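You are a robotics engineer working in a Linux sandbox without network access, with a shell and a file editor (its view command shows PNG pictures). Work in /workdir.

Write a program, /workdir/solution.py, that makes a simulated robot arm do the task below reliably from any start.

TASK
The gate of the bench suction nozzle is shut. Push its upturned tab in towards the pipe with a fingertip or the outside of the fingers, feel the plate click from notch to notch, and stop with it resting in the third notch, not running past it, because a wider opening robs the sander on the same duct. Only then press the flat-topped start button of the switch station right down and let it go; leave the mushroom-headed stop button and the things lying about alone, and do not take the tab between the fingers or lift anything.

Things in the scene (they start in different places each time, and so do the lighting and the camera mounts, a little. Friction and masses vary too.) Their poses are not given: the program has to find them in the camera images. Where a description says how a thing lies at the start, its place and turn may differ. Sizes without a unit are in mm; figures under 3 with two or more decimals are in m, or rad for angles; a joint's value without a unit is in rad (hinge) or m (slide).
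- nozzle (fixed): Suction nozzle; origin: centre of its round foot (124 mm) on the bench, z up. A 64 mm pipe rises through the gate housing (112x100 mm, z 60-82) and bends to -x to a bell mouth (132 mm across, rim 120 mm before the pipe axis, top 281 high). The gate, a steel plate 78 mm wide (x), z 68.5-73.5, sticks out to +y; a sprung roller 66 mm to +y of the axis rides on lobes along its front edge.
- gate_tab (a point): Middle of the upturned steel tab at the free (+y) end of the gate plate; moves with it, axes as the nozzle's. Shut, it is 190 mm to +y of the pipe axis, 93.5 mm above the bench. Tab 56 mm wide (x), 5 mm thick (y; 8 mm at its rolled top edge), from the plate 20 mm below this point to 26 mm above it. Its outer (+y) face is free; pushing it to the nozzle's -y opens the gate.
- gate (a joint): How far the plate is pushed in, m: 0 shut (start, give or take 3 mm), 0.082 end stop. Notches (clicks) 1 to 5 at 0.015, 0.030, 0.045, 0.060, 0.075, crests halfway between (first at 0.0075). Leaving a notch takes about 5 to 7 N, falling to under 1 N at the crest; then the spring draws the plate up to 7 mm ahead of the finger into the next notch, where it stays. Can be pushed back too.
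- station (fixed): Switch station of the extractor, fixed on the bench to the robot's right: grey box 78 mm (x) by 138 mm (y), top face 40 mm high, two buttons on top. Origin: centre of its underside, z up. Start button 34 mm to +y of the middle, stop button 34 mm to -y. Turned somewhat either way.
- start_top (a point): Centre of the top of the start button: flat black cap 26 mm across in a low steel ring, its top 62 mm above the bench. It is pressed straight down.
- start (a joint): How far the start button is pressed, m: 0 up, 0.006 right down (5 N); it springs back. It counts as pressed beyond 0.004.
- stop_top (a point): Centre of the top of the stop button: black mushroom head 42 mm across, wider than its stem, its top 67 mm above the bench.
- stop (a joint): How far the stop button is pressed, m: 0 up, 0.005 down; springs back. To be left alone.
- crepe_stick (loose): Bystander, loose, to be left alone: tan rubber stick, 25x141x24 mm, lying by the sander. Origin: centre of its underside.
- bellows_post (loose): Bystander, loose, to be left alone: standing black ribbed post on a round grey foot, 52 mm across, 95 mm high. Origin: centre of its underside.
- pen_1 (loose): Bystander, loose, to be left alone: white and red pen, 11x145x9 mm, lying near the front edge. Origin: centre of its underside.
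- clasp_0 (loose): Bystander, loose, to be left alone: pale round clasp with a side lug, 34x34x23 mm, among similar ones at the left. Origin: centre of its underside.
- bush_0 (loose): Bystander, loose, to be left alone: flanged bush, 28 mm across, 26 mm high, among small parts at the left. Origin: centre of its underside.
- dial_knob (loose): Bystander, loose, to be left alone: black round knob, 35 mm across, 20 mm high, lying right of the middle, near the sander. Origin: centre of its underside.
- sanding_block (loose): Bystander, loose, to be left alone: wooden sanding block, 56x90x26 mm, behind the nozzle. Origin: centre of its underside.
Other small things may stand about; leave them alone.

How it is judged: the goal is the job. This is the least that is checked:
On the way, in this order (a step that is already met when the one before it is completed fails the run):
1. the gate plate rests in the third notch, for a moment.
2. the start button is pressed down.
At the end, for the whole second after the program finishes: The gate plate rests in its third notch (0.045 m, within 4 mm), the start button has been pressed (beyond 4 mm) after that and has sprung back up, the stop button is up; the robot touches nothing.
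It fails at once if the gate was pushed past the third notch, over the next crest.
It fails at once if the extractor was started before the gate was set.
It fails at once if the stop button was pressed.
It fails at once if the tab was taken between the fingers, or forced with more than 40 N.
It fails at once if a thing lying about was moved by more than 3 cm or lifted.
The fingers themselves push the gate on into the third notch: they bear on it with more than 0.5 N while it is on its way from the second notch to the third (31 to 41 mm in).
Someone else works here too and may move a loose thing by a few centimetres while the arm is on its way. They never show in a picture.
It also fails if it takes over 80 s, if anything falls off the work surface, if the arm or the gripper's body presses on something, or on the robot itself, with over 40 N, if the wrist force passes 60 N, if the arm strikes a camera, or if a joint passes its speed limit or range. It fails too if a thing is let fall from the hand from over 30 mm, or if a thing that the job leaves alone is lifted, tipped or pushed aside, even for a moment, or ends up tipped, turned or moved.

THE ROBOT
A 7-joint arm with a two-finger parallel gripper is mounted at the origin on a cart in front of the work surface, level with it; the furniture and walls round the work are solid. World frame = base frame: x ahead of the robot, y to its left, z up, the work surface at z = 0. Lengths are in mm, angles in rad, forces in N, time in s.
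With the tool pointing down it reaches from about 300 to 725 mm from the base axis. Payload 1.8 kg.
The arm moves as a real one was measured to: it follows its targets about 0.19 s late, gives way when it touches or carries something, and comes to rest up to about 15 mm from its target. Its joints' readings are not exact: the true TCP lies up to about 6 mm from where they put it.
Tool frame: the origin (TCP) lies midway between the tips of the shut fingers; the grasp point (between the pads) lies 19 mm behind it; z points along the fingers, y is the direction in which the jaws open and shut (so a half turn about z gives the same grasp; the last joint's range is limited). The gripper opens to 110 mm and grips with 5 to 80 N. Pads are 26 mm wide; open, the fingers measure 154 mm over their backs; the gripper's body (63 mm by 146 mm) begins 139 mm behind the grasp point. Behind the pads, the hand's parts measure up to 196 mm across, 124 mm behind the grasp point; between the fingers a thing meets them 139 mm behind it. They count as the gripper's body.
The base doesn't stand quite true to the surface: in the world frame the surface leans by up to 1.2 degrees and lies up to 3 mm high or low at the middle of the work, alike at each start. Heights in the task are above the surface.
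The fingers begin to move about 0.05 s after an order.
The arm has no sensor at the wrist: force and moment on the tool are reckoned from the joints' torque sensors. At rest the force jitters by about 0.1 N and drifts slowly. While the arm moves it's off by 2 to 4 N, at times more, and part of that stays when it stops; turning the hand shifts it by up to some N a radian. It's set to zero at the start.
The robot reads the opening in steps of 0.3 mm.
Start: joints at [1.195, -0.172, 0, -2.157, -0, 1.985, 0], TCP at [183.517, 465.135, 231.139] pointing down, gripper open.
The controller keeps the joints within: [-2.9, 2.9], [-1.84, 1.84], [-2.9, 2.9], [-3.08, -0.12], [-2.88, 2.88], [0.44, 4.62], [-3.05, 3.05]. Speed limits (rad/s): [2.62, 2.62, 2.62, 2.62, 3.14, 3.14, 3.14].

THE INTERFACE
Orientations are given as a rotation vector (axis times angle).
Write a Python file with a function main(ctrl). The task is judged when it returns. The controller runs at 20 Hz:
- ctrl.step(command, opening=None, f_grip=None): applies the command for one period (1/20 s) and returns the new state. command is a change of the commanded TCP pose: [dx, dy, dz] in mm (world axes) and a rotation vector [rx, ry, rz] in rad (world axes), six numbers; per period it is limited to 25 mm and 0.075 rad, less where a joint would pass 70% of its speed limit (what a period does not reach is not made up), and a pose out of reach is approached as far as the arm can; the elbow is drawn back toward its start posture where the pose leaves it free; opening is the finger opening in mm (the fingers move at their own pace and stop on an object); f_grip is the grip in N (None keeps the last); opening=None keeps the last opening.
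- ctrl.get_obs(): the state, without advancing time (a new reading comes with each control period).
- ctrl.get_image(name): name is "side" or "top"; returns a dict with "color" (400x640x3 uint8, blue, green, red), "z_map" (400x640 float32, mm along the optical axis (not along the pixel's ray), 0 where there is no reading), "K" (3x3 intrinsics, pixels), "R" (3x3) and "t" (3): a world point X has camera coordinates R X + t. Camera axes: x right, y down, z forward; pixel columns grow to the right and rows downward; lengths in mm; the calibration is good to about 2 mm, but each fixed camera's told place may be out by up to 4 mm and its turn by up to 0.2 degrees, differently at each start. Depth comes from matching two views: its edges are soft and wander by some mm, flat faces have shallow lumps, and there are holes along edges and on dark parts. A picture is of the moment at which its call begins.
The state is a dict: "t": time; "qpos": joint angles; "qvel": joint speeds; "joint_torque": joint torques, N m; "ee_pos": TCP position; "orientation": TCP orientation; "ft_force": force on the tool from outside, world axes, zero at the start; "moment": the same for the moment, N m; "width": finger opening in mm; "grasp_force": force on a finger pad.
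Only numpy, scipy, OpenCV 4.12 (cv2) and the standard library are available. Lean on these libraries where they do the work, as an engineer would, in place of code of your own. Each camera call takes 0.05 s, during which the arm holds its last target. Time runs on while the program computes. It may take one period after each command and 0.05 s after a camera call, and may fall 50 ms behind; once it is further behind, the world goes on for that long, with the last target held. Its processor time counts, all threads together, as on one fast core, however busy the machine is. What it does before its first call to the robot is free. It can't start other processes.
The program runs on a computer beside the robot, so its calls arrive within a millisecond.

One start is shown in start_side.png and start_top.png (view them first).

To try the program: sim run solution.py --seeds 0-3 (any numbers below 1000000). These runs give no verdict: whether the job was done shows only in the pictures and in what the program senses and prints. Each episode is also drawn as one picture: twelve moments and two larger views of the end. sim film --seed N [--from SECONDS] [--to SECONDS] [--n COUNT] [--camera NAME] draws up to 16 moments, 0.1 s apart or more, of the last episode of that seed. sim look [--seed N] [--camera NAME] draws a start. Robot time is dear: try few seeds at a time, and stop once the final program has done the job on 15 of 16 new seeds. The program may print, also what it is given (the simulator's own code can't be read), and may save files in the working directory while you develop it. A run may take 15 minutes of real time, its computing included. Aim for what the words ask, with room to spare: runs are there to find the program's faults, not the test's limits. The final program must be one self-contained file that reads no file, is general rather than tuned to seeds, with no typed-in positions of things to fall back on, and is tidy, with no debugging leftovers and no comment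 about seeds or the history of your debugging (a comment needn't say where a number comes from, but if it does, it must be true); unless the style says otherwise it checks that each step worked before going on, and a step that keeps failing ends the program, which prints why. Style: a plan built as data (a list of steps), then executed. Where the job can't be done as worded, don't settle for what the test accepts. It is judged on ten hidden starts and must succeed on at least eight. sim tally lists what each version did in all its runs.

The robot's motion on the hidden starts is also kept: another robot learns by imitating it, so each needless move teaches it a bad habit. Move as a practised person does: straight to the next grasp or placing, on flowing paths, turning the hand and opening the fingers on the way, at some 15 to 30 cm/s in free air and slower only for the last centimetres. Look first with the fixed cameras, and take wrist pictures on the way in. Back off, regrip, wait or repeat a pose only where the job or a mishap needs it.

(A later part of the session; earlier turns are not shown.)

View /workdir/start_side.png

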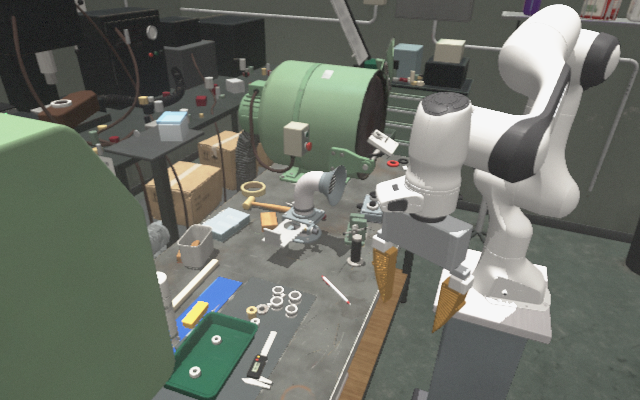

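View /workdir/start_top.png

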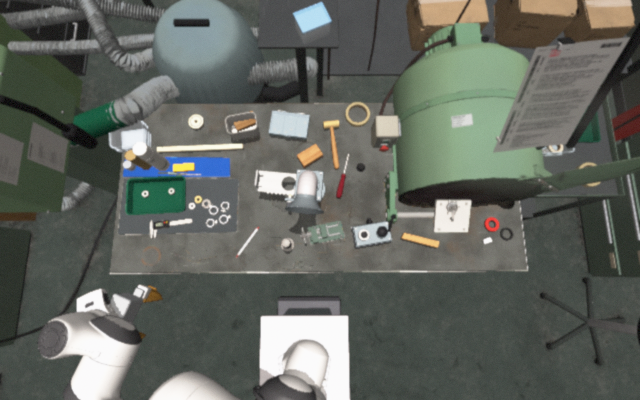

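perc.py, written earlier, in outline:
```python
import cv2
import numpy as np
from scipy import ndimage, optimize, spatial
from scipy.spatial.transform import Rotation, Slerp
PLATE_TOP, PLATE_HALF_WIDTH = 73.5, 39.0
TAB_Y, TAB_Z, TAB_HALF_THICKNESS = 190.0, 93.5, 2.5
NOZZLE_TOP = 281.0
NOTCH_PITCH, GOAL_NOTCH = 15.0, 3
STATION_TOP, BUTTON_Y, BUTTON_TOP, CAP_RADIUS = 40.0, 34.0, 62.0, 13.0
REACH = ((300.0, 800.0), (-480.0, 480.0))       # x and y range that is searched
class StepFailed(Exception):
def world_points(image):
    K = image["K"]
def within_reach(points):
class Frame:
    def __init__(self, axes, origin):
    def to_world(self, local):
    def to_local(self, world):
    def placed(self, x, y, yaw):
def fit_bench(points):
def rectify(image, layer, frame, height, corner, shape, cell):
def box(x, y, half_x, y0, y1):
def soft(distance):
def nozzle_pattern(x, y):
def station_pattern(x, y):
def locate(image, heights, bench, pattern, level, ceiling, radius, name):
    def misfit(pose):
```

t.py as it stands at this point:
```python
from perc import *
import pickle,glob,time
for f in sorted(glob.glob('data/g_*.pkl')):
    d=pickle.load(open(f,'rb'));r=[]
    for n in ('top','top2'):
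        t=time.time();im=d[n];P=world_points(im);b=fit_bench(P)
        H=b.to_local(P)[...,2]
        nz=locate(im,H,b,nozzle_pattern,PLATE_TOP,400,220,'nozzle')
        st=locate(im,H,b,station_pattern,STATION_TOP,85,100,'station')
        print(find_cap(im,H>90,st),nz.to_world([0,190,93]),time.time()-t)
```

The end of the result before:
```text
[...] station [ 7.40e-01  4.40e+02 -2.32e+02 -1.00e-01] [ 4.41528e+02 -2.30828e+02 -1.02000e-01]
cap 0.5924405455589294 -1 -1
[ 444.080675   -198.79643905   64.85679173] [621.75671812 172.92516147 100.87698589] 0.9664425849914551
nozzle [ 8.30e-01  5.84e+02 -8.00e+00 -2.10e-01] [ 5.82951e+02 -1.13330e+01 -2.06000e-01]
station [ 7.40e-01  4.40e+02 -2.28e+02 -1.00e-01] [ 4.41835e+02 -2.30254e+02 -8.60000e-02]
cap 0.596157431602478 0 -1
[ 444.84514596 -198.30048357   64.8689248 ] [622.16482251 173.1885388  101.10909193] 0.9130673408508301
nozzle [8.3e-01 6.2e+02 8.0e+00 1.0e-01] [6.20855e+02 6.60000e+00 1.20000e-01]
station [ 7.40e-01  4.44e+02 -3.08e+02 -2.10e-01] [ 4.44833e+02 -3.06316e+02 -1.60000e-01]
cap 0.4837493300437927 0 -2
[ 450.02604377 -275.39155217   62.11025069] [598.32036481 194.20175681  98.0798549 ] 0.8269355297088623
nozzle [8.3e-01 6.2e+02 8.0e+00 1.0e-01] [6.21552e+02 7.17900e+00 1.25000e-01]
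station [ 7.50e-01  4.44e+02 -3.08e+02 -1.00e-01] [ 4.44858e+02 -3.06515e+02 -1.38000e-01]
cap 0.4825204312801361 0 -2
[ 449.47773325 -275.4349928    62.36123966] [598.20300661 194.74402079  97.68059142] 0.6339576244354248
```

```bash
cd /workdir; sim run dev1.py --seeds 0; ls pics
```

```text
seed 0: ran (14.85 s, 0.15 s of it while the program computed)
  peaks (forces smoothed over 0.04 s; joint_speed as a share of its limit): {'wrist_N': 6.46, 'joint_speed': 0.22}
  printed:
    nozzle [ 8.30e-01  5.76e+02  0.00e+00 -1.00e-01] [ 5.73135e+02 -1.01200e+00 -1.13000e-01]
    wait 3.25 [  0. 230.  95.] [ -1.4 232.   94. ] [ 7.1 -6.3 -0.7] [1.6 0.  1.6] 0.584
    wait 3.3 [  0. 230.  95.] [ -1.  231.4  93.6] [ 6.5 -6.  -1. ] [ 1.5 -0.1  1.3] 0.584
    wait 3.35 [  0. 230.  95.] [ -0.7 231.   93.4] [ 6.3 -6.2 -0.7] [ 1.4 -0.1  1.1] 0.584
    wait 3.4 [  0. 230.  95.] [ -0.5 230.8  93.3] [ 6.  -6.2 -0.6] [ 1.3 -0.2  1. ] 0.584
    wait 3.45 [  0. 230.  95.] [ -0.4 230.7  93.4] [ 5.7 -6.2 -0.6] [ 1.3 -0.2  0.9] 0.584
    wait 3.5 [  0. 230.  95.] [ -0.3 230.8  93.5] [ 5.4 -5.8 -0.4] [ 1.3 -0.2  0.9] 0.584
    wait 3.55 [  0. 230.  95.] [-2.000e-01  2.309e+02  9.360e+01] [ 5.3 -5.7 -0.6] [ 1.3 -0.2  0.8] 0.584
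    wait 3.6 [  0. 230.  95.] [-1.00e-01  2.31e+02  9.37e+01] [ 5.2 -5.8 -0.7] [ 1.2 -0.3  0.8] 0.584
    wait 3.65 [  0. 230.  95.] [ -0.  231.1  93.7] [ 5.3 -5.9 -1. ] [ 1.2 -0.3  0.8] 0.584
    wait 3.7 [  0. 230.  95.] [  0.  231.2  93.7] [ 5.3 -5.9 -1. ] [ 1.2 -0.3  0.8] 0.584
    wait 3.75 [  0. 230.  95.] [1.000e-01 2.312e+02 9.370e+01] [ 5.3 -5.8 -1.3] [ 1.2 -0.3  0.8] 0.584
    wait 3.8 [  0. 230.  95.] [1.000e-01 2.312e+02 9.360e+01] [ 5.3 -6.  -1. ] [ 1.2 -0.3  0.8] 0.584
    push 3.95 [ -0.  229.3  95. ] [  0.3 231.2  93.4] [ 5.2 -6.1 -1. ] [ 1.2 -0.3  0.8] 0.584
    push 4.0 [ -0.  228.5  95. ] [  0.3 231.1  93.3] [ 5.  -5.8 -0.9] [ 1.2 -0.3  0.8] 0.584
    push 4.05 [ -0.  227.8  95. ] [  0.4 231.   93.3] [ 5.  -5.6 -1. ] [ 1.2 -0.3  0.8] 0.584
    push 4.1 [ -0. 227.  95.] [  0.6 230.7  93.2] [ 5.1 -5.6 -0.9] [ 1.2 -0.3  0.8] 0.584
    push 4.15 [ -0.  226.2  95. ] [  0.8 230.3  93.2] [ 5.3 -5.3 -0.8] [ 1.2 -0.3  0.8] 0.584
    push 4.2 [ -0.  225.5  95. ] [  1.  229.8  93.1] [ 5.3 -5.1 -0.9] [ 1.1 -0.3  0.8] 0.584
    push 4.25 [ -0.  224.7  95. ] [  1.4 229.3  93. ] [ 6.3 -5.4 -0.8] [ 1.1 -0.3  0.8] 0.584
    push 4.3 [ -0. 224.  95.] [  1.7 228.6  93. ] [ 6.4 -5.5 -1.6] [ 1.1 -0.3  0.8] 0.584
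    push 4.35 [ -0.  223.2  95. ] [  2.1 227.9  92.9] [ 5.6 -5.9 -2.3] [ 1.1 -0.3  0.8] 0.584
    push 4.4 [ -0.  222.5  95. ] [  2.5 227.2  92.8] [ 5.3 -6.  -2.3] [ 1.  -0.3  0.7] 0.584
    push 4.45 [ -0.  221.7  95. ] [  2.8 226.5  92.8] [ 5.8 -5.9 -2.4] [ 1.  -0.2  0.7] 0.584
    push 4.5 [ -0. 221.  95.] [  3.2 225.9  92.7] [ 6.  -6.1 -1.5] [ 1.  -0.2  0.7] 0.584
    push 4.55 [ -0.  220.2  95. ] [  3.5 225.2  92.6] [ 5.9 -6.  -1.3] [ 1.  -0.2  0.7] 0.584
    push 4.6 [ -0.  219.5  95. ] [  3.9 224.6  92.6] [ 5.8 -6.  -1.2] [ 1.  -0.2  0.7] 0.584
    push 4.65 [ -0.  218.7  95. ] [  4.2 224.   92.5] [ 5.3 -6.2 -1.4] [ 0.9 -0.2  0.7] 0.584
    push 4.7 [ -0. 218.  95.] [  4.5 223.4  92.5] [ 5.3 -5.8 -1.1] [ 0.9 -0.2  0.7] 0.584
    push 4.75 [ -0.  217.2  95. ] [  4.8 222.8  92.4] [ 5.5 -6.1 -1.4] [ 0.9 -0.2  0.7] 0.584
    push 4.8 [ -0.  216.5  95. ] [  5.2 222.2  92.4] [ 5.2 -5.9 -1.6] [ 0.9 -0.2  0.6] 0.584
    push 4.85 [ -0.  215.7  95. ] [  5.5 221.6  92.3] [ 5.5 -6.2 -1.5] [ 0.9 -0.2  0.6] 0.584
    push 4.9 [ -0. 215.  95.] [  5.8 221.   92.3] [ 5.3 -5.9 -1.6] [ 0.8 -0.2  0.6] 0.584
    push 4.95 [ -0.  214.2  95. ] [  6.1 220.4  92.3] [ 5.4 -5.7 -2. ] [ 0.8 -0.2  0.6] 0.584
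    push 5.0 [ -0.  213.5  95. ] [  6.4 219.8  92.2] [ 4.9 -6.  -2. ] [ 0.8 -0.2  0.6] 0.584
    push 5.05 [ -0.  212.7  95. ] [  6.7 219.2  92.2] [ 5.4 -6.  -1.5] [ 0.8 -0.2  0.6] 0.584
    push 5.1 [ -0. 212.  95.] [  7.  218.6  92.1] [ 5.2 -6.1 -1.4] [ 0.7 -0.2  0.6] 0.584
    push 5.15 [ -0.  211.2  95. ] [  7.2 217.8  91.9] [ 5.  -6.4 -1.4] [ 0.7 -0.2  0.6] 0.584
    push 5.2 [ -0.  210.5  95. ] [  7.3 217.1  91.7] [ 4.8 -6.7 -0.9] [ 0.7 -0.2  0.5] 0.584
    push 5.25 [ -0.  209.7  95. ] [  7.4 216.3  91.5] [ 5.  -7.  -0.9] [ 0.6 -0.1  0.5] 0.584
    push 5.3 [ -0. 209.  95.] [  7.4 215.5  91.4] [ 5.6 -6.2 -1.3] [ 0.6 -0.1  0.5] 0.584
    push 5.35 [ -0.  208.2  95. ] [  7.3 214.6  91.3] [ 5.3 -6.  -1.2] [ 0.6 -0.1  0.5] 0.584
    push 5.4 [ -0.  207.5  95. ] [  7.2 213.8  91.2] [ 5.6 -6.  -1.3] [ 0.5 -0.   0.5] 0.584
    push 5.45 [ -0.  206.7  95. ] [  7.1 212.9  91.3] [ 5.6 -6.6 -0.8] [0.5 0.  0.4] 0.584
    push 5.5 [ -0. 206.  95.] [  7.  212.1  91.4] [ 5.8 -6.4 -1.4] [0.5 0.  0.4] 0.584
    push 5.55 [ -0.  205.2  95. ] [  6.8 211.3  91.5] [ 6.  -6.2 -1.2] [0.5 0.1 0.4] 0.584
    push 5.6 [ -0.  204.5  95. ] [  6.7 210.4  91.6] [ 5.5 -6.2 -1.2] [0.5 0.1 0.4] 0.584
    push 5.65 [ -0.  203.7  95. ] [  6.5 209.5  91.8] [ 5.4 -6.3 -1.3] [0.4 0.1 0.3] 0.584
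    push 5.7 [ -0. 203.  95.] [  6.3 208.7  91.9] [ 5.9 -6.8 -1.9] [0.4 0.2 0.3] 0.584
    push 5.75 [ -0.  202.2  95. ] [  6.1 207.8  92. ] [ 6.5 -6.4 -1.1] [0.4 0.2 0.3] 0.584
    push 5.8 [ -0.  201.5  95. ] [  5.9 206.9  92.2] [ 5.9 -6.  -1.6] [0.4 0.2 0.3] 0.584
    push 5.85 [ -0.  200.7  95. ] [  5.7 206.1  92.3] [ 6.2 -5.5 -1.8] [0.3 0.2 0.3] 0.584
    push 5.9 [ -0. 200.  95.] [  5.5 205.2  92.4] [ 6.3 -6.2 -1.4] [0.3 0.3 0.2] 0.584
    push 5.95 [ -0.  199.2  95. ] [  5.3 204.3  92.5] [ 6.8 -6.3 -1.8] [0.3 0.3 0.2] 0.584
    push 6.0 [ -0.  198.5  95. ] [  5.1 203.4  92.6] [ 6.7 -5.7 -1.6] [0.3 0.3 0.2] 0.584
    push 6.05 [ -0.  197.7  95. ] [  4.8 202.5  92.6] [ 6.1 -5.6 -1.6] [0.2 0.4 0.2] 0.584
    push 6.1 [ -0. 197.  95.] [  4.6 201.7  92.7] [ 6.2 -4.8 -2.3] [0.2 0.4 0.1] 0.584
    push 6.15 [ -0.  196.2  95. ] [  4.4 200.8  92.8] [ 6.6 -5.  -2.1] [0.2 0.4 0.1] 0.584
    push 6.2 [ -0.  195.5  95. ] [  4.2 199.9  92.9] [ 7.  -5.4 -2. ] [0.2 0.5 0.1] 0.584
    push 6.25 [ -0.  194.7  95. ] [  4. 199.  93.] [ 6.7 -5.7 -2.3] [0.1 0.5 0.1] 0.584
    push 6.3 [ -0. 194.  95.] [  3.8 198.2  93. ] [ 6.7 -5.3 -2.3] [0.1 0.5 0. ] 0.584
    push 6.35 [ -0.  193.2  95. ] [  3.6 197.3  93.1] [ 7.  -5.  -1.9] [0.1 0.6 0. ] 0.584
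    push 6.4 [ -0.  192.5  95. ] [  3.4 196.4  93.2] [ 7.1 -5.4 -1.7] [ 0.1  0.6 -0. ] 0.584
    push 6.45 [ -0.  191.7  95. ] [  3.2 195.5  93.3] [ 6.7 -5.3 -1.5] [ 0.1  0.6 -0. ] 0.584
    push 6.5 [ -0. 191.  95.] [  3.  194.7  93.4] [ 6.4 -5.6 -1.1] [ 0.   0.7 -0.1] 0.584
    push 6.55 [ -0.  190.2  95. ] [  2.8 193.8  93.5] [ 6.3 -5.6 -1.4] [ 0.   0.7 -0.1] 0.584
    push 6.6 [ -0.  189.5  95. ] [  2.6 192.9  93.6] [ 6.4 -5.7 -1.1] [-0.   0.7 -0.1] 0.584
    push 6.65 [ -0.  188.7  95. ] [  2.4 192.1  93.7] [ 6.3 -5.3 -1.2] [-0.   0.8 -0.2] 0.584
    push 6.7 [ -0. 188.  95.] [  2.2 191.2  93.8] [ 6.5 -4.6 -1.5] [-0.1  0.8 -0.2] 0.584
    push 6.75 [ -0.  187.2  95. ] [  2.  190.3  93.8] [ 6.  -4.6 -1.3] [-0.1  0.8 -0.2] 0.584
    push 6.8 [ -0.  186.5  95. ] [  1.9 189.5  93.9] [ 5.2 -4.8 -1.6] [-0.1  0.8 -0.2] 0.584
    push 6.85 [ -0.  185.7  95. ] [  1.9 188.8  94. ] [ 5.5 -4.7 -2.1] [-0.1  0.8 -0.3] 0.584
    push 6.9 [ -0. 185.  95.] [  1.9 188.   94. ] [ 5.4 -4.6 -1. ] [-0.1  0.8 -0.3] 0.584
    push 6.95 [ -0.  184.2  95. ] [  1.9 187.3  94. ] [ 5.2 -4.8 -1.1] [-0.1  0.8 -0.3] 0.584
    push 7.0 [ -0.  183.5  95. ] [  1.9 186.7  93.9] [ 4.8 -3.8 -1.6] [-0.1  0.8 -0.3] 0.584
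    push 7.05 [ -0.  182.7  95. ] [  2.  186.8  93.9] [ 5.  -4.3 -1.3] [-0.   0.8 -0.3] 0.584
    push 7.1 [ -0. 182.  95.] [  1.9 186.8  93.9] [ 4.9 -3.8 -1.6] [ 0.   0.7 -0.3] 0.584
    push 7.15 [ -0.  181.2  95. ] [  1.9 186.8  93.9] [ 4.9 -3.7 -1.4] [ 0.1  0.7 -0.3] 0.584
    push 7.2 [ -0.  180.5  95. ] [  1.9 186.8  93.9] [ 5.2 -3.  -1.4] [ 0.2  0.7 -0.3] 0.584
    push 7.25 [ -0.  179.7  95. ] [  2.  186.7  93.9] [ 5.3 -3.  -1.6] [ 0.2  0.6 -0.3] 0.584
    push 7.3 [ -0. 179.  95.] [  2.  186.7  93.9] [ 5.5 -3.  -1.6] [ 0.3  0.6 -0.3] 0.584
    push 7.35 [ -0.  178.2  95. ] [  2.  186.7  93.9] [ 5.5 -2.8 -1.6] [ 0.3  0.6 -0.3] 0.584
    push 7.4 [ -0.  177.5  95. ] [  2.  186.6  93.9] [ 5.5 -2.8 -1.5] [ 0.4  0.5 -0.3] 0.584
    push 7.45 [ -0.  176.7  95. ] [  2.  186.6  93.9] [ 5.8 -2.8 -1.7] [ 0.5  0.5 -0.3] 0.584
    push 7.5 [ -0. 176.  95.] [  2.  186.6  93.9] [ 5.9 -2.3 -1.4] [ 0.5  0.5 -0.3] 0.584
    push 7.55 [ -0.  175.2  95. ] [  2.  186.6  93.9] [ 6.  -1.8 -1.5] [ 0.6  0.5 -0.3] 0.584
    push 7.6 [ -0.  174.5  95. ] [  2.  186.6  93.9] [ 6.2 -1.6 -1.6] [ 0.7  0.4 -0.3] 0.584
    push 7.65 [ -0.  173.7  95. ] [  2.1 186.5  93.8] [ 6.3 -1.3 -1.5] [ 0.7  0.4 -0.3] 0.584
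    push 7.7 [ -0. 173.  95.] [  2.1 186.5  93.8] [ 6.3 -0.9 -1.6] [ 0.8  0.4 -0.3] 0.584
    push 7.75 [ -0.  172.2  95. ] [  2.1 186.5  93.8] [ 6.4 -0.6 -1.8] [ 0.8  0.3 -0.3] 0.584
    push 7.8 [ -0.  171.5  95. ] [  2.1 186.5  93.8] [ 6.5 -0.2 -1.8] [ 0.9  0.3 -0.3] 0.584
    push 7.85 [ -0.  170.7  95. ] [  2.1 186.4  93.8] [ 6.6 -0.2 -1.6] [ 1.   0.3 -0.2] 0.584
    push 7.9 [ -0. 170.  95.] [  2.1 186.4  93.8] [ 6.6  0.2 -1.5] [ 1.   0.2 -0.2] 0.584
    push 7.95 [ -0.  169.2  95. ] [  2.1 186.4  93.8] [ 6.6  0.3 -1.5] [ 1.1  0.2 -0.2] 0.584
    push 8.0 [ -0.  168.5  95. ] [  2.1 186.4  93.8] [ 6.5  0.4 -1.4] [ 1.2  0.2 -0.2] 0.584
    push 8.05 [ -0.  167.7  95. ] [  2.2 186.3  93.8] [ 6.8  0.9 -1.4] [ 1.2  0.1 -0.2] 0.584
    push 8.1 [ -0. 167.  95.] [  2.2 186.3  93.8] [ 6.9  1.2 -1.3] [ 1.3  0.1 -0.2] 0.584
    push 8.15 [ -0.  166.2  95. ] [  2.2 186.3  93.8] [ 6.8  1.4 -1.2] [ 1.3  0.1 -0.2] 0.584
    push 8.2 [ -0.  165.5  95. ] [  2.2 186.2  93.8] [ 6.8  1.4 -1.2] [ 1.4  0.  -0.2] 0.584
    push 8.25 [ -0.  164.7  95. ] [  2.2 186.2  93.8] [ 6.5  1.3 -0.9] [ 1.4  0.  -0.2] 0.584
    push 8.3 [ -0. 164.  95.] [  2.2 186.2  93.8] [ 6.4  1.7 -0.8] [ 1.5 -0.  -0.2] 0.584
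    push 8.35 [ -0.  163.2  95. ] [  2.2 186.1  93.8] [ 6.4  1.5 -0.5] [ 1.6 -0.1 -0.2] 0.584
    push 8.4 [ -0.  162.5  95. ] [  2.2 186.   93.8] [ 6.1  1.6 -0.6] [ 1.6 -0.1 -0.2] 0.584
    push 8.45 [ -0.  161.7  95. ] [  2.2 185.5  93.8] [ 6.3  1.4 -0.4] [ 1.6 -0.1 -0.3] 0.584
    push 8.5 [ -0. 161.  95.] [  2.2 184.4  93.9] [ 6.8  0.5 -0.8] [ 1.6 -0.1 -0.3] 0.584
    push 8.55 [ -0.  160.2  95. ] [  2.3 182.3  93.8] [ 5.8 -0.8 -0.4] [ 1.4 -0.1 -0.3] 0.584
    push 8.6 [ -0.  159.5  95. ] [  2.4 179.2  93.7] [ 6.2 -4.5 -1.4] [ 1.2 -0.  -0.3] 0.584
    push 8.65 [ -0.  158.7  95. ] [  2.7 174.8  93.5] [ 5.7 -5.7 -0.6] [ 0.9  0.  -0.4] 0.584
    push 8.7 [ -0. 158.  95.] [  3.1 170.9  93. ] [ 4.1 -2.   0.9] [ 0.7  0.1 -0.5] 0.584
    push 8.75 [ -0.  157.2  95. ] [  3.  169.5  93.2] [ 5.6 -2.  -1.4] [ 0.7  0.1 -0.6] 0.584
    push 8.8 [ -0.  156.5  95. ] [  3.  169.   93.4] [ 6.8 -2.2 -1.7] [ 0.7  0.1 -0.7] 0.584
    push 8.85 [ -0.  155.7  95. ] [  3.  168.8  93.3] [ 6.6 -2.  -1.4] [ 0.7  0.1 -0.7] 0.584
    push 8.9 [ -0. 155.  95.] [  3.  168.7  93.3] [ 6.6 -2.  -1.1] [ 0.8  0.  -0.7] 0.584
    push 8.95 [ -0.  154.2  95. ] [  3.  168.6  93.3] [ 6.3 -2.3 -1.2] [ 0.8  0.  -0.7] 0.584
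    push 9.0 [ -0.  153.5  95. ] [  3.  168.2  93.3] [ 6.3 -2.6 -1. ] [ 0.8  0.  -0.7] 0.584
    push 9.05 [ -0.  152.7  95. ] [  3.  167.4  93.3] [ 5.8 -3.5 -1.6] [ 0.8  0.  -0.7] 0.584
    push 9.1 [ -0. 152.  95.] [  2.9 166.1  93.3] [ 5.8 -4.3 -1.7] [ 0.7  0.  -0.7] 0.584
    push 9.15 [ -0.  151.2  95. ] [  3.  164.1  93.3] [ 5.8 -4.8 -0.9] [ 0.5  0.1 -0.8] 0.584
    push 9.2 [ -0.  150.5  95. ] [  3.  161.4  93.2] [ 6.1 -6.4 -0.1] [ 0.4  0.1 -0.8] 0.584
    push 9.25 [ -0.  149.7  95. ] [  2.9 158.5  93. ] [ 5.7 -6.4 -0.1] [ 0.2  0.2 -0.9] 0.584
    push 9.3 [ -0. 149.  95.] [  2.9 156.3  92.8] [ 5.2 -1.5  1.9] [ 0.2  0.2 -1. ] 0.584
    push 9.35 [ -0.  148.2  95. ] [  3.1 156.8  93.1] [ 7.  -3.3 -0.4] [ 0.3  0.1 -1. ] 0.584
    push 9.4 [ -0.  147.5  95. ] [  2.8 156.8  93.3] [ 7.  -4.  -0.6] [ 0.3  0.1 -0.9] 0.584
    push 9.45 [ -0.  146.7  95. ] [  2.7 156.7  93.5] [ 6.4 -3.5 -1. ] [ 0.3  0.1 -0.9] 0.584
    push 9.5 [ -0. 146.  95.] [  2.7 156.4  93.5] [ 7.2 -3.5 -1.3] [ 0.3  0.1 -1. ] 0.584
    push 9.55 [ -0.  145.2  95. ] [  2.9 156.4  93.4] [ 5.9 -1.9 -0.2] [ 0.4  0.  -0.9] 0.584
    push 9.6 [ -0.  144.5  95. ] [  2.7 156.4  93.5] [ 6.3 -3.4 -1. ] [ 0.4  0.  -0.9] 0.584
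    push 9.65 [ -0.  143.7  95. ] [  2.7 156.3  93.5] [ 6.2 -3.6 -0.8] [ 0.5 -0.  -0.9] 0.584
    push 9.7 [ -0. 143.  95.] [  2.9 156.4  93.5] [ 5.6 -2.9  0.3] [ 0.5 -0.1 -0.9] 0.584
    push 9.75 [ -0.  142.2  95. ] [  2.8 156.2  93.5] [ 6.5 -3.8 -1.5] [ 0.5 -0.1 -0.9] 0.584
    push 9.8 [ -0.  141.5  95. ] [  2.8 156.1  93.5] [ 6.6 -3.3 -0.7] [ 0.6 -0.1 -0.9] 0.584
    push 9.85 [ -0.  140.7  95. ] [  2.9 156.2  93.5] [ 6.4 -2.4 -0.8] [ 0.6 -0.1 -0.8] 0.584
    push 9.9 [ -0. 140.  95.] [  2.9 156.1  93.5] [ 6.6 -2.8 -0.1] [ 0.7 -0.2 -0.8] 0.584
    push 9.95 [ -0.  139.2  95. ] [  3.  156.2  93.5] [ 6.1 -3.8  1.6] [ 0.7 -0.2 -0.8] 0.584
    push 10.0 [ -0.  138.5  95. ] [  3.1 156.1  93.5] [ 4.5 -1.   0.6] [ 0.8 -0.3 -0.8] 0.584
    push 10.05 [ -0.  137.7  95. ] [  3.1 156.1  93.5] [ 5.3 -2.  -1.2] [ 0.8 -0.3 -0.7] 0.584
    push 10.1 [ -0. 137.  95.] [  3.  155.9  93.5] [ 5.5 -1.  -0.1] [ 0.8 -0.3 -0.7] 0.584
    hold 10.15 [ -0. 137.  95.] [  3.3 155.9  93.6] [ 6.7 -4.   0.7] [ 0.9 -0.4 -0.7] 0.584
    hold 10.2 [ -0. 137.  95.] [  3.4 155.7  93.5] [ 6.  -1.4  0.5] [ 0.9 -0.4 -0.7] 0.584
    hold 10.25 [ -0. 137.  95.] [  3.4 155.3  93.4] [ 6.6 -1.1 -0.1] [ 1.  -0.4 -0.7] 0.584
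    hold 10.3 [ -0. 137.  95.] [  3.3 154.9  93.5] [ 6.8 -1.7 -0.4] [ 1.  -0.4 -0.7] 0.584
    hold 10.35 [ -0. 137.  95.] [  3.3 154.4  93.5] [ 6.7 -2.4 -0.3] [ 1.  -0.4 -0.7] 0.584
    hold 10.4 [ -0. 137.  95.] [  3.3 153.8  93.5] [ 6.1 -0.7  1.8] [ 1.  -0.4 -0.7] 0.584
    hold 10.45 [ -0. 137.  95.] [  3.4 152.7  93.4] [ 5.1 -0.3  1.2] [ 0.9 -0.3 -0.8] 0.584
    hold 10.5 [ -0. 137.  95.] [  3.6 151.1  93.4] [ 6.2 -1.9 -0.5] [ 0.8 -0.3 -0.8] 0.584
    hold 10.55 [ -0. 137.  95.] [  3.7 149.1  93.3] [ 5.  -5.2 -0.1] [ 0.7 -0.3 -0.8] 0.584
    hold 10.6 [ -0. 137.  95.] [  3.8 146.6  93.1] [ 6.4 -5.8 -0.2] [ 0.6 -0.2 -0.8] 0.584
    hold 10.65 [ -0. 137.  95.] [  3.9 144.1  92.8] [ 6.8 -6.7 -0.2] [ 0.4 -0.2 -0.9] 0.584
    hold 10.7 [ -0. 137.  95.] [  4.  142.1  92.4] [ 6.8 -5.4  0.5] [ 0.4 -0.1 -1. ] 0.584
    wait 12.85 [  0. 200. 330.] [ -1.2 195.9 327.8] [ 6.5 -6.1  0.7] [ 0.1 -1.3 -0.3] 0.584
    wait 12.9 [  0. 200. 330.] [ -0.8 195.8 331.4] [ 6.2 -6.9  0.3] [ 0.1 -1.3 -0.2] 0.584
    wait 12.95 [  0. 200. 330.] [-1.000e-01  1.959e+02  3.333e+02] [ 6.6 -7.5  0.4] [ 0.1 -1.4 -0.2] 0.584
    wait 13.0 [  0. 200. 330.] [  0.7 196.2 333.8] [ 6.9 -7.   0.2] [ 0.1 -1.4 -0.2] 0.584
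    wait 13.05 [  0. 200. 330.] [  1.4 196.5 333.3] [ 7.1 -7.1 -0. ] [ 0.1 -1.4 -0.2] 0.584
    wait 13.1 [  0. 200. 330.] [  2.  196.7 332.3] [ 7.  -6.2 -0.3] [ 0.  -1.4 -0.2] 0.584
    wait 13.15 [  0. 200. 330.] [  2.5 196.9 331.1] [ 7.1 -6.4 -0.5] [-0.  -1.3 -0.2] 0.584
    wait 13.2 [  0. 200. 330.] [  2.9 197.  329.9] [ 6.6 -6.5 -0.2] [-0.1 -1.2 -0.2] 0.584
    wait 13.25 [  0. 200. 330.] [  3.2 197.1 328.9] [ 6.1 -6.9 -1.1] [-0.1 -1.2 -0.2] 0.584
    wait 13.3 [  0. 200. 330.] [  3.5 197.1 328.3] [ 6.1 -7.7 -1.1] [-0.2 -1.2 -0.2] 0.584
    wait 13.35 [  0. 200. 330.] [  3.8 197.1 328. ] [ 5.5 -7.4 -0.5] [-0.2 -1.2 -0.2] 0.584
    wait 13.4 [  0. 200. 330.] [  3.9 197.  327.9] [ 5.1 -7.3 -0.6] [-0.2 -1.2 -0.2] 0.584
seed 0 drawn, picture: /workdir/pics/film_5_0.png
1 run
film_5_0.png
```

View /workdir/pics/film_5_0.png

```bash
cd /workdir; cat > t.py <<'E'
from perc import *
import pickle,glob,time
d=pickle.load(open(glob.glob('data/d1_*')[0],'rb'))
r=[cv2.resize(im['color'][150:290,230:380],None,fx=3,fy=3,interpolation=cv2.INTER_CUBIC) for n,im,o in d['ims'] if n=='side']
r2=[cv2.resize(im['color'][130:270,200:350],None,fx=3,fy=3,interpolation=cv2.INTER_CUBIC) for n,im,o in d['ims'] if n=='top']
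cv2.imwrite('o.png',np.vstack([np.hstack(r),np.hstack(r2)]))
nz=Frame(*d['nz'])
np.set_printoptions(suppress=True,linewidth=200)
for tag,p,r,o in d['log']:
    if tag in('in','out'):print(tag,round(o['t'],2),nz.to_local(p).round(1),nz.to_local(o['ee_pos']).round(1),(o['ft_force']@nz.axes).round(1),o['qpos'].round(2))
E
python3 t.py
```

View /workdir/o.png

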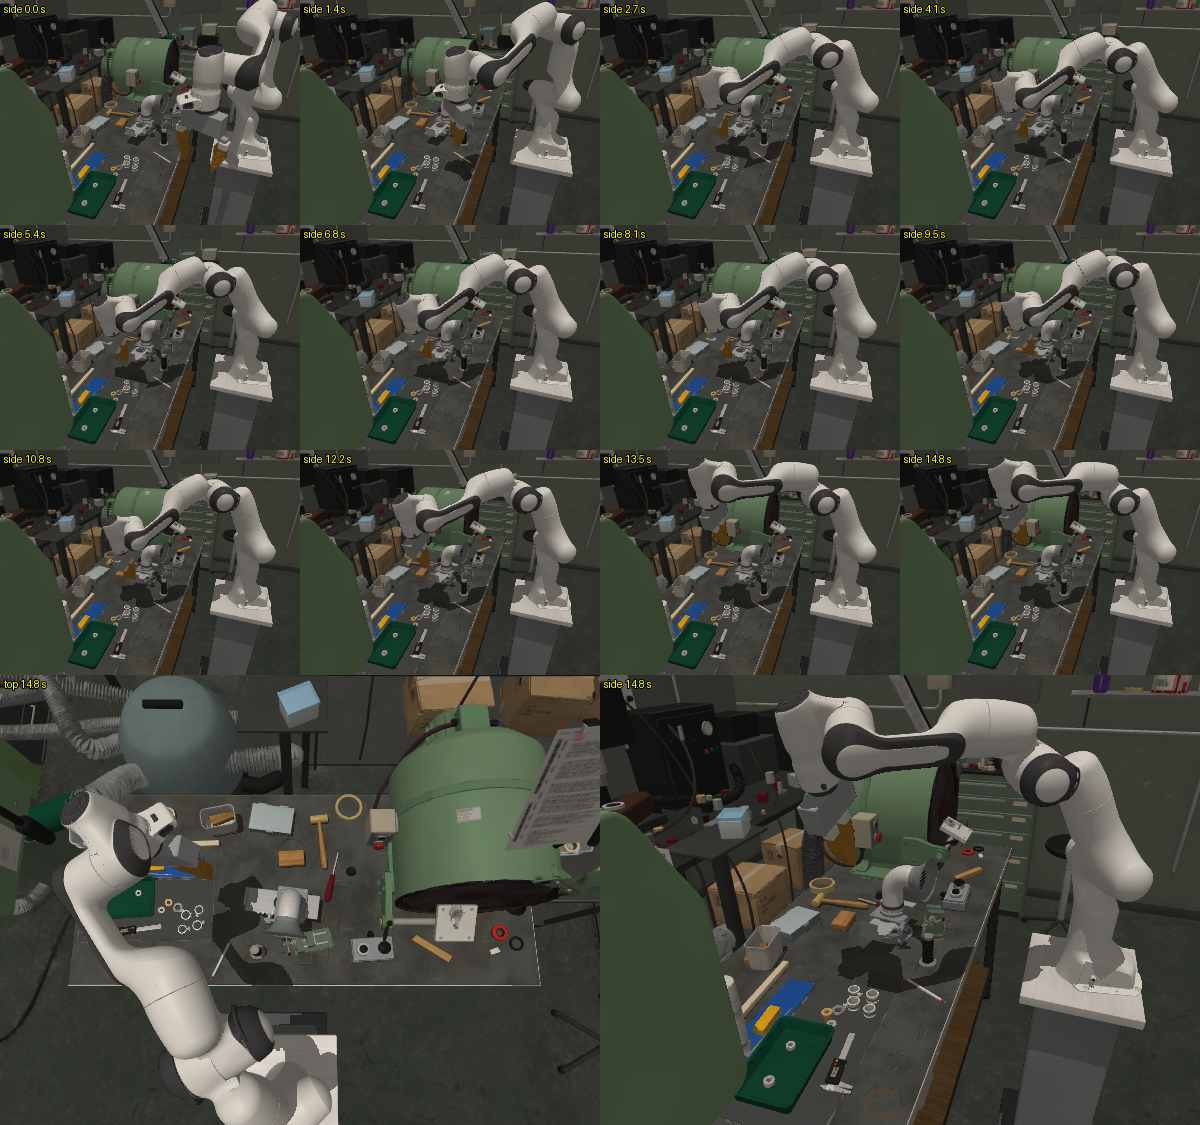

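```text
in 0.25 [-439.2  422.4  221.9] [-439.9  422.6  222. ] [-0.1 -0.2  0. ] [ 1.19 -0.17 -0.   -2.16  0.    1.99 -0.  ]
in 0.3 [-437.   421.7  221.7] [-439.9  422.6  222. ] [-0.2 -0.2  0.1] [ 1.19 -0.17 -0.   -2.16  0.    1.99 -0.  ]
in 0.35 [-433.5  420.7  221.3] [-439.8  422.6  222. ] [-0.3 -0.1  0.2] [ 1.19 -0.17 -0.   -2.16 -0.    1.99  0.  ]
in 0.4 [-428.8  419.2  220.7] [-439.4  422.5  222. ] [-0.4 -0.2  0.4] [ 1.19 -0.17 -0.   -2.16 -0.    1.99 -0.  ]
in 0.45 [-422.8  417.4  220. ] [-438.5  422.2  222. ] [-0.9 -0.4 -0.2] [ 1.19 -0.17 -0.   -2.16 -0.    1.99  0.  ]
in 0.5 [-415.6  415.2  219.1] [-436.6  421.7  222. ] [-1.1 -0.4 -0.9] [ 1.19 -0.17 -0.01 -2.16  0.    1.99  0.  ]
in 0.55 [-407.4  412.7  218.1] [-433.6  420.9  222.1] [-1.6 -0.1 -0.7] [ 1.19 -0.17 -0.01 -2.16  0.    1.99 -0.  ]
in 0.6 [-398.2  409.9  216.9] [-429.4  419.6  222.1] [-1.2  0.2 -1.4] [ 1.18 -0.17 -0.01 -2.16 -0.    1.99  0.  ]
in 0.65 [-388.1  406.8  215.6] [-423.5  417.8  222. ] [-0.8  0.7  0.6] [ 1.18 -0.17 -0.02 -2.16 -0.    1.99 -0.  ]
in 0.7 [-377.1  403.4  214.2] [-416.2  415.4  221.6] [-1.9  0.7 -1. ] [ 1.17 -0.17 -0.03 -2.16 -0.01  1.99  0.  ]
in 0.75 [-365.5  399.7  212.6] [-407.6  412.4  220.9] [-0.7  1.5 -0.8] [ 1.16 -0.17 -0.03 -2.16 -0.01  1.99 -0.  ]
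in 0.8 [-353.2  395.8  211. ] [-398.   408.7  219.7] [-0.9  1.5 -0.2] [ 1.15 -0.17 -0.04 -2.16 -0.01  1.99 -0.  ]
in 0.85 [-340.3  391.7  209.2] [-387.6  404.4  218.2] [0.6 0.4 0.7] [ 1.14 -0.16 -0.05 -2.16 -0.02  1.99  0.  ]
in 0.9 [-326.9  387.4  207.2] [-376.6  399.5  216.3] [ 0.   0.9 -1.2] [ 1.13 -0.16 -0.06 -2.16 -0.03  1.99  0.  ]
in 0.95 [-313.2  382.9  205.2] [-364.9  394.3  214.3] [-0.  -0.5 -0.5] [ 1.12 -0.16 -0.07 -2.15 -0.03  1.99 -0.  ]
in 1.0 [-299.1  378.3  203.1] [-352.8  389.1  212.2] [ 0.3  0.6 -1.3] [ 1.11 -0.15 -0.08 -2.15 -0.04  1.99  0.  ]
in 1.05 [-284.8  373.6  200.8] [-340.1  384.   210.2] [ 0.4  0.3 -1.4] [ 1.09 -0.14 -0.09 -2.15 -0.05  1.99 -0.  ]
in 1.1 [-270.4  368.7  198.5] [-327.   378.9  208.3] [ 0.4 -0.1 -1.2] [ 1.08 -0.13 -0.1  -2.14 -0.05  1.99 -0.  ]
in 1.15 [-255.9  363.8  196. ] [-313.5  373.8  206.4] [ 1.1 -0.4 -1.3] [ 1.06 -0.12 -0.11 -2.13 -0.06  1.99  0.  ]
in 1.2 [-241.4  358.7  193.5] [-299.7  368.8  204.5] [ 1.7  0.9 -1.3] [ 1.05 -0.11 -0.12 -2.12 -0.07  1.99  0.  ]
in 1.25 [-226.9  353.6  190.9] [-285.8  363.7  202.5] [ 1.2 -1.3  0.1] [ 1.03 -0.09 -0.13 -2.11 -0.07  1.99 -0.  ]
in 1.3 [-212.6  348.5  188.2] [-271.7  358.6  200.4] [ 0.1 -0.4  0.2] [ 1.02 -0.08 -0.14 -2.1  -0.08  1.99  0.  ]
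in 1.35 [-198.5  343.4  185.4] [-257.5  353.4  198.2] [ 1.2 -1.3 -0.9] [ 1.   -0.06 -0.15 -2.09 -0.08  1.99  0.  ]
in 1.4 [-184.7  338.2  182.6] [-243.3  348.3  195.8] [ 1.7  1.7 -2. ] [ 0.99 -0.04 -0.16 -2.07 -0.09  1.99  0.01]
in 1.45 [-171.2  333.1  179.6] [-229.2  343.1  193.3] [ 2.5 -0.7 -1.1] [ 0.98 -0.02 -0.17 -2.05 -0.09  1.99  0.01]
in 1.5 [-158.1  328.   176.7] [-215.2  338.   190.7] [ 2.1  0.7 -1.3] [ 0.96  0.   -0.18 -2.04 -0.1   1.99  0.02]
in 1.55 [-145.3  323.   173.6] [-201.5  333.1  187.9] [ 2.  -0.6 -1.4] [ 0.95  0.02 -0.19 -2.02 -0.1   1.99  0.03]
in 1.6 [-133.   317.9  170.5] [-188.   328.2  185. ] [ 3.   0.7 -1.9] [ 0.93  0.05 -0.19 -2.   -0.11  1.99  0.04]
in 1.65 [-121.2  313.   167.4] [-174.7  323.4  182.1] [ 5.   0.3 -2.6] [ 0.92  0.07 -0.2  -1.98 -0.11  1.99  0.05]
in 1.7 [-110.   308.2  164.3] [-161.8  318.8  178.9] [ 1.8 -1.7 -1. ] [ 0.91  0.09 -0.21 -1.96 -0.11  1.99  0.07]
in 1.75 [-99.3 303.4 161.1] [-149.1  314.3  175.7] [ 3.8 -0.3 -2.8] [ 0.89  0.12 -0.21 -1.94 -0.12  1.99  0.08]
in 1.8 [-89.1 298.7 157.9] [-136.9  310.   172.4] [ 4.1 -2.2 -1.3] [ 0.88  0.14 -0.22 -1.91 -0.12  1.99  0.1 ]
in 1.85 [-79.5 294.2 154.6] [-124.9  305.9  169. ] [ 4.2 -1.9 -1.2] [ 0.87  0.17 -0.23 -1.89 -0.12  1.99  0.11]
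in 1.9 [-70.6 289.7 151.4] [-113.4  301.8  165.5] [ 4.6 -2.2 -1.5] [ 0.86  0.19 -0.23 -1.87 -0.12  1.99  0.13]
in 1.95 [-62.2 285.4 148.2] [-102.3  297.9  161.9] [ 4.8 -0.4 -1.9] [ 0.85  0.21 -0.24 -1.85 -0.13  1.99  0.15]
in 2.0 [-54.5 281.2 145. ] [-91.7 294.2 158.3] [ 3.9 -1.2 -2.7] [ 0.84  0.24 -0.24 -1.83 -0.13  1.99  0.17]
in 2.05 [-47.4 277.2 141.8] [-81.9 290.3 154.6] [ 5.3 -1.9 -1.8] [ 0.83  0.26 -0.25 -1.8  -0.13  1.98  0.19]
in 2.1 [-40.9 273.3 138.6] [-73.  286.2 151. ] [ 3.8 -2.5 -2.3] [ 0.82  0.29 -0.25 -1.78 -0.13  1.98  0.21]
in 2.15 [-34.9 269.6 135.4] [-64.8 282.1 147.4] [ 4.4 -1.5 -2.3] [ 0.81  0.31 -0.25 -1.76 -0.13  1.97  0.23]
in 2.2 [-29.6 266.  132.3] [-57.3 278.1 143.9] [ 4.2 -1.6 -1.2] [ 0.8   0.33 -0.26 -1.74 -0.13  1.97  0.25]
in 2.25 [-24.8 262.6 129.3] [-50.4 274.3 140.5] [ 3.9 -3.  -0.8] [ 0.79  0.35 -0.26 -1.72 -0.13  1.96  0.27]
in 2.3 [-20.5 259.3 126.3] [-44.  270.7 137.3] [ 3.9 -1.8 -1.2] [ 0.79  0.37 -0.26 -1.7  -0.13  1.96  0.29]
in 2.35 [-16.8 256.2 123.4] [-38.3 267.2 134. ] [ 6.  -4.2 -3. ] [ 0.78  0.39 -0.27 -1.68 -0.13  1.95  0.31]
in 2.4 [-13.5 253.3 120.6] [-33.1 263.9 130.8] [ 4.9 -3.1 -2.5] [ 0.77  0.41 -0.27 -1.66 -0.13  1.94  0.33]
in 2.45 [-10.7 250.5 117.9] [-28.4 260.8 127.7] [ 5.4 -3.2 -1.2] [ 0.77  0.43 -0.27 -1.64 -0.13  1.94  0.35]
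in 2.5 [ -8.4 247.9 115.3] [-24.2 257.8 124.6] [ 6.2 -4.3 -2.9] [ 0.76  0.45 -0.27 -1.63 -0.13  1.93  0.38]
in 2.55 [ -6.4 245.5 112.7] [-20.5 255.  121.6] [ 6.3 -4.3 -1.1] [ 0.76  0.46 -0.27 -1.61 -0.13  1.92  0.4 ]
in 2.6 [ -4.8 243.3 110.4] [-17.3 252.4 118.6] [ 6.5 -4.1 -1.7] [ 0.75  0.48 -0.27 -1.6  -0.13  1.92  0.42]
in 2.65 [ -3.4 241.2 108.1] [-14.5 249.9 115.8] [ 6.9 -4.5 -1.7] [ 0.75  0.49 -0.28 -1.58 -0.13  1.91  0.44]
in 2.7 [ -2.4 239.3 106. ] [-12.1 247.6 113. ] [ 5.6 -5.  -2.2] [ 0.75  0.5  -0.28 -1.57 -0.13  1.91  0.46]
in 2.75 [ -1.6 237.6 104. ] [-10.  245.5 110.4] [ 5.6 -5.3 -1.5] [ 0.74  0.51 -0.28 -1.56 -0.13  1.9   0.48]
in 2.8 [ -1.  236.  102.2] [ -8.3 243.5 107.9] [ 6.  -5.3 -1.5] [ 0.74  0.52 -0.28 -1.55 -0.14  1.9   0.5 ]
in 2.85 [ -0.6 234.6 100.6] [ -6.9 241.8 105.6] [ 5.8 -6.1 -1.3] [ 0.74  0.53 -0.28 -1.54 -0.14  1.89  0.52]
in 2.9 [ -0.3 233.4  99.2] [ -5.8 240.1 103.4] [ 6.7 -5.3 -1.1] [ 0.73  0.54 -0.28 -1.54 -0.14  1.89  0.53]
in 2.95 [ -0.2 232.4  97.9] [ -4.8 238.6 101.4] [ 7.1 -4.7 -0.3] [ 0.73  0.55 -0.28 -1.53 -0.14  1.89  0.55]
in 3.0 [ -0.1 231.5  96.9] [ -4.  237.2  99.7] [ 6.8 -4.8 -1.6] [ 0.73  0.56 -0.28 -1.52 -0.14  1.88  0.56]
in 3.05 [ -0.  230.9  96.1] [ -3.3 235.9  98.1] [ 8.1 -4.6 -2.1] [ 0.73  0.56 -0.28 -1.52 -0.14  1.88  0.58]
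in 3.1 [ -0.  230.4  95.5] [ -2.8 234.7  96.7] [ 7.8 -4.8 -1.8] [ 0.73  0.57 -0.28 -1.52 -0.14  1.88  0.59]
in 3.15 [ -0.  230.1  95.1] [ -2.3 233.7  95.6] [ 7.3 -6.3 -2.3] [ 0.73  0.57 -0.28 -1.51 -0.14  1.88  0.6 ]
in 3.2 [  0. 230.  95.] [ -1.9 232.8  94.7] [ 6.9 -6.2 -1.7] [ 0.72  0.58 -0.28 -1.51 -0.14  1.87  0.61]
out 10.85 [ -0.  137.3  95.1] [  3.9 142.2  92.8] [ 6.1 -5.4  0.5] [ 0.51  0.45 -0.14 -1.7  -0.27  1.95  0.63]
out 10.9 [ -0.  138.2  95.2] [  3.8 142.1  92.8] [ 6.4 -4.7  0.6] [ 0.51  0.45 -0.14 -1.7  -0.27  1.95  0.63]
out 10.95 [ -0.  139.6  95.5] [  3.8 142.1  92.8] [ 6.3 -4.9  0.4] [ 0.51  0.45 -0.14 -1.7  -0.27  1.95  0.63]
out 11.0 [ -0.  141.6  96. ] [  3.8 142.2  92.8] [ 6.5 -4.9  0.2] [ 0.51  0.45 -0.14 -1.7  -0.27  1.95  0.63]
out 11.05 [ -0.  143.9  96.7] [  3.8 142.3  92.8] [ 6.3 -5.6  0.3] [ 0.51  0.45 -0.14 -1.7  -0.27  1.95  0.63]
out 11.1 [ -0.  146.7  97.6] [  3.6 142.6  92.7] [ 6.  -6.4 -0.1] [ 0.51  0.45 -0.14 -1.7  -0.27  1.95  0.63]
out 11.15 [ -0.  149.8  98.8] [  3.4 143.1  92.7] [ 5.8 -6.5 -0.3] [ 0.51  0.45 -0.14 -1.7  -0.27  1.95  0.63]
out 11.2 [ -0.  153.1 100.3] [  3.  144.1  92.6] [ 5.7 -6.5 -1.1] [ 0.51  0.45 -0.14 -1.7  -0.27  1.95  0.63]
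out 11.25 [ -0.  156.7 102.3] [  2.6 145.7  92.6] [ 5.  -7.1 -1.2] [ 0.51  0.45 -0.14 -1.7  -0.27  1.95  0.63]
out 11.3 [ -0.  160.4 104.7] [  2.4 147.9  92.9] [ 4.5 -7.  -1.6] [ 0.51  0.45 -0.14 -1.7  -0.27  1.95  0.63]
out 11.35 [ -0.  164.2 107.6] [  2.6 150.8  93.7] [ 4.3 -6.2 -2.3] [ 0.51  0.45 -0.13 -1.7  -0.27  1.95  0.63]
out 11.4 [ -0.  168.1 111. ] [  2.8 154.   95.1] [ 5.4 -6.4 -1.8] [ 0.52  0.45 -0.13 -1.69 -0.27  1.95  0.63]
out 11.45 [ -0.  171.9 115.1] [  2.7 157.2  97.4] [ 6.1 -6.5 -2.4] [ 0.52  0.45 -0.13 -1.69 -0.27  1.94  0.63]
out 11.5 [ -0.  175.6 119.7] [  2.5 160.5 100.4] [ 5.6 -6.3 -2.3] [ 0.52  0.45 -0.12 -1.68 -0.27  1.93  0.63]
out 11.55 [ -0.  179.2 125. ] [  2.2 163.9 104.1] [ 6.  -5.4 -1.9] [ 0.52  0.45 -0.12 -1.67 -0.27  1.92  0.63]
out 11.6 [ -0.  182.7 131. ] [  2.  167.4 108.4] [ 5.6 -5.8 -0.8] [ 0.53  0.45 -0.12 -1.66 -0.27  1.91  0.63]
out 11.65 [ -0.  185.9 137.6] [  1.9 170.9 113.2] [ 6.  -6.1 -0.9] [ 0.53  0.45 -0.12 -1.64 -0.27  1.9   0.63]
out 11.7 [ -0.  189.  144.8] [  1.9 174.3 118.6] [ 6.7 -6.  -1.5] [ 0.53  0.45 -0.12 -1.63 -0.27  1.88  0.63]
out 11.75 [ -0.  191.7 152.7] [  1.9 177.6 124.5] [ 6.4 -6.7 -1.7] [ 0.54  0.45 -0.11 -1.61 -0.27  1.87  0.63]
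out 11.8 [ -0.  194.2 161.2] [  2.  180.7 130.9] [ 7.4 -5.2 -2.1] [ 0.54  0.45 -0.11 -1.6  -0.27  1.85  0.63]
out 11.85 [ -0.  196.5 170.3] [  2.2 183.6 137.8] [ 6.6 -6.4 -2.4] [ 0.54  0.45 -0.11 -1.58 -0.27  1.83  0.63]
out 11.9 [ -0.  198.4 180. ] [  2.5 186.3 145.3] [ 8.1 -5.9 -2. ] [ 0.55  0.45 -0.11 -1.56 -0.27  1.81  0.63]
out 11.95 [ -0. 200. 190.] [  2.8 188.7 153.2] [ 7.9 -5.5 -1.9] [ 0.55  0.45 -0.11 -1.54 -0.27  1.79  0.63]
out 12.0 [ -0.  201.3 200.5] [  3.2 190.9 161.6] [ 6.4 -6.6 -2.6] [ 0.55  0.45 -0.11 -1.52 -0.27  1.77  0.63]
out 12.05 [ -0.  202.3 211.3] [  3.5 192.9 170.6] [ 5.8 -6.1 -2.4] [ 0.56  0.45 -0.11 -1.49 -0.27  1.74  0.63]
out 12.1 [ -0.  203.1 222.3] [  3.8 194.6 180. ] [ 6.1 -6.  -1.2] [ 0.56  0.45 -0.11 -1.47 -0.27  1.72  0.63]
out 12.15 [ -0.  203.6 233.4] [  4.1 196.  190. ] [ 7.6 -5.9 -1.9] [ 0.56  0.45 -0.11 -1.45 -0.27  1.69  0.63]
out 12.2 [ -0.  203.8 244.5] [  4.2 197.1 200.4] [ 5.9 -5.1 -1.6] [ 0.56  0.45 -0.11 -1.42 -0.27  1.67  0.63]
out 12.25 [ -0.  203.9 255.5] [  4.3 197.9 211.3] [ 4.9 -4.6 -0.9] [ 0.56  0.45 -0.11 -1.4  -0.27  1.64  0.63]
out 12.3 [ -0.  203.7 266.3] [  4.2 198.5 222.5] [ 5.3 -5.  -1.6] [ 0.56  0.45 -0.11 -1.37 -0.27  1.61  0.62]
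out 12.35 [ -0.  203.4 276.6] [  4.1 198.8 233.9] [ 5.2 -5.   0.2] [ 0.56  0.45 -0.11 -1.34 -0.27  1.59  0.61]
out 12.4 [ -0.  203.  286.5] [  4.  198.8 245.3] [ 5.1 -6.2 -2. ] [ 0.56  0.45 -0.11 -1.31 -0.27  1.56  0.61]
out 12.45 [ -0.  202.6 295.6] [  3.7 198.8 256.6] [ 6.4 -5.7 -1.6] [ 0.56  0.45 -0.11 -1.28 -0.27  1.53  0.6 ]
out 12.5 [ -0. 202. 304.] [  3.1 198.6 267.8] [ 8.3 -5.3 -0.6] [ 0.56  0.45 -0.11 -1.26 -0.27  1.5   0.59]
out 12.55 [  0.  201.5 311.5] [  2.4 198.4 278.6] [ 6.8 -5.5 -0.3] [ 0.56  0.45 -0.11 -1.23 -0.27  1.48  0.59]
out 12.6 [  0.  201.  317.8] [  1.4 198.1 289. ] [ 6.8 -5.1 -0.6] [ 0.56  0.45 -0.11 -1.2  -0.27  1.45  0.58]
out 12.65 [  0.  200.6 323. ] [  0.4 197.7 298.9] [ 6.5 -5.5 -0.8] [ 0.56  0.45 -0.11 -1.18 -0.27  1.43  0.57]
out 12.7 [  0.  200.3 326.8] [ -0.5 197.2 307.9] [ 6.2 -5.7 -0.4] [ 0.56  0.45 -0.11 -1.15 -0.27  1.41  0.56]
out 12.75 [  0.  200.1 329.2] [ -1.1 196.7 315.9] [ 5.6 -5.   0.8] [ 0.56  0.45 -0.11 -1.13 -0.27  1.39  0.56]
out 12.8 [  0. 200. 330.] [ -1.4 196.2 322.6] [ 7.4 -4.7 -0.6] [ 0.56  0.45 -0.11 -1.11 -0.27  1.37  0.55]
```

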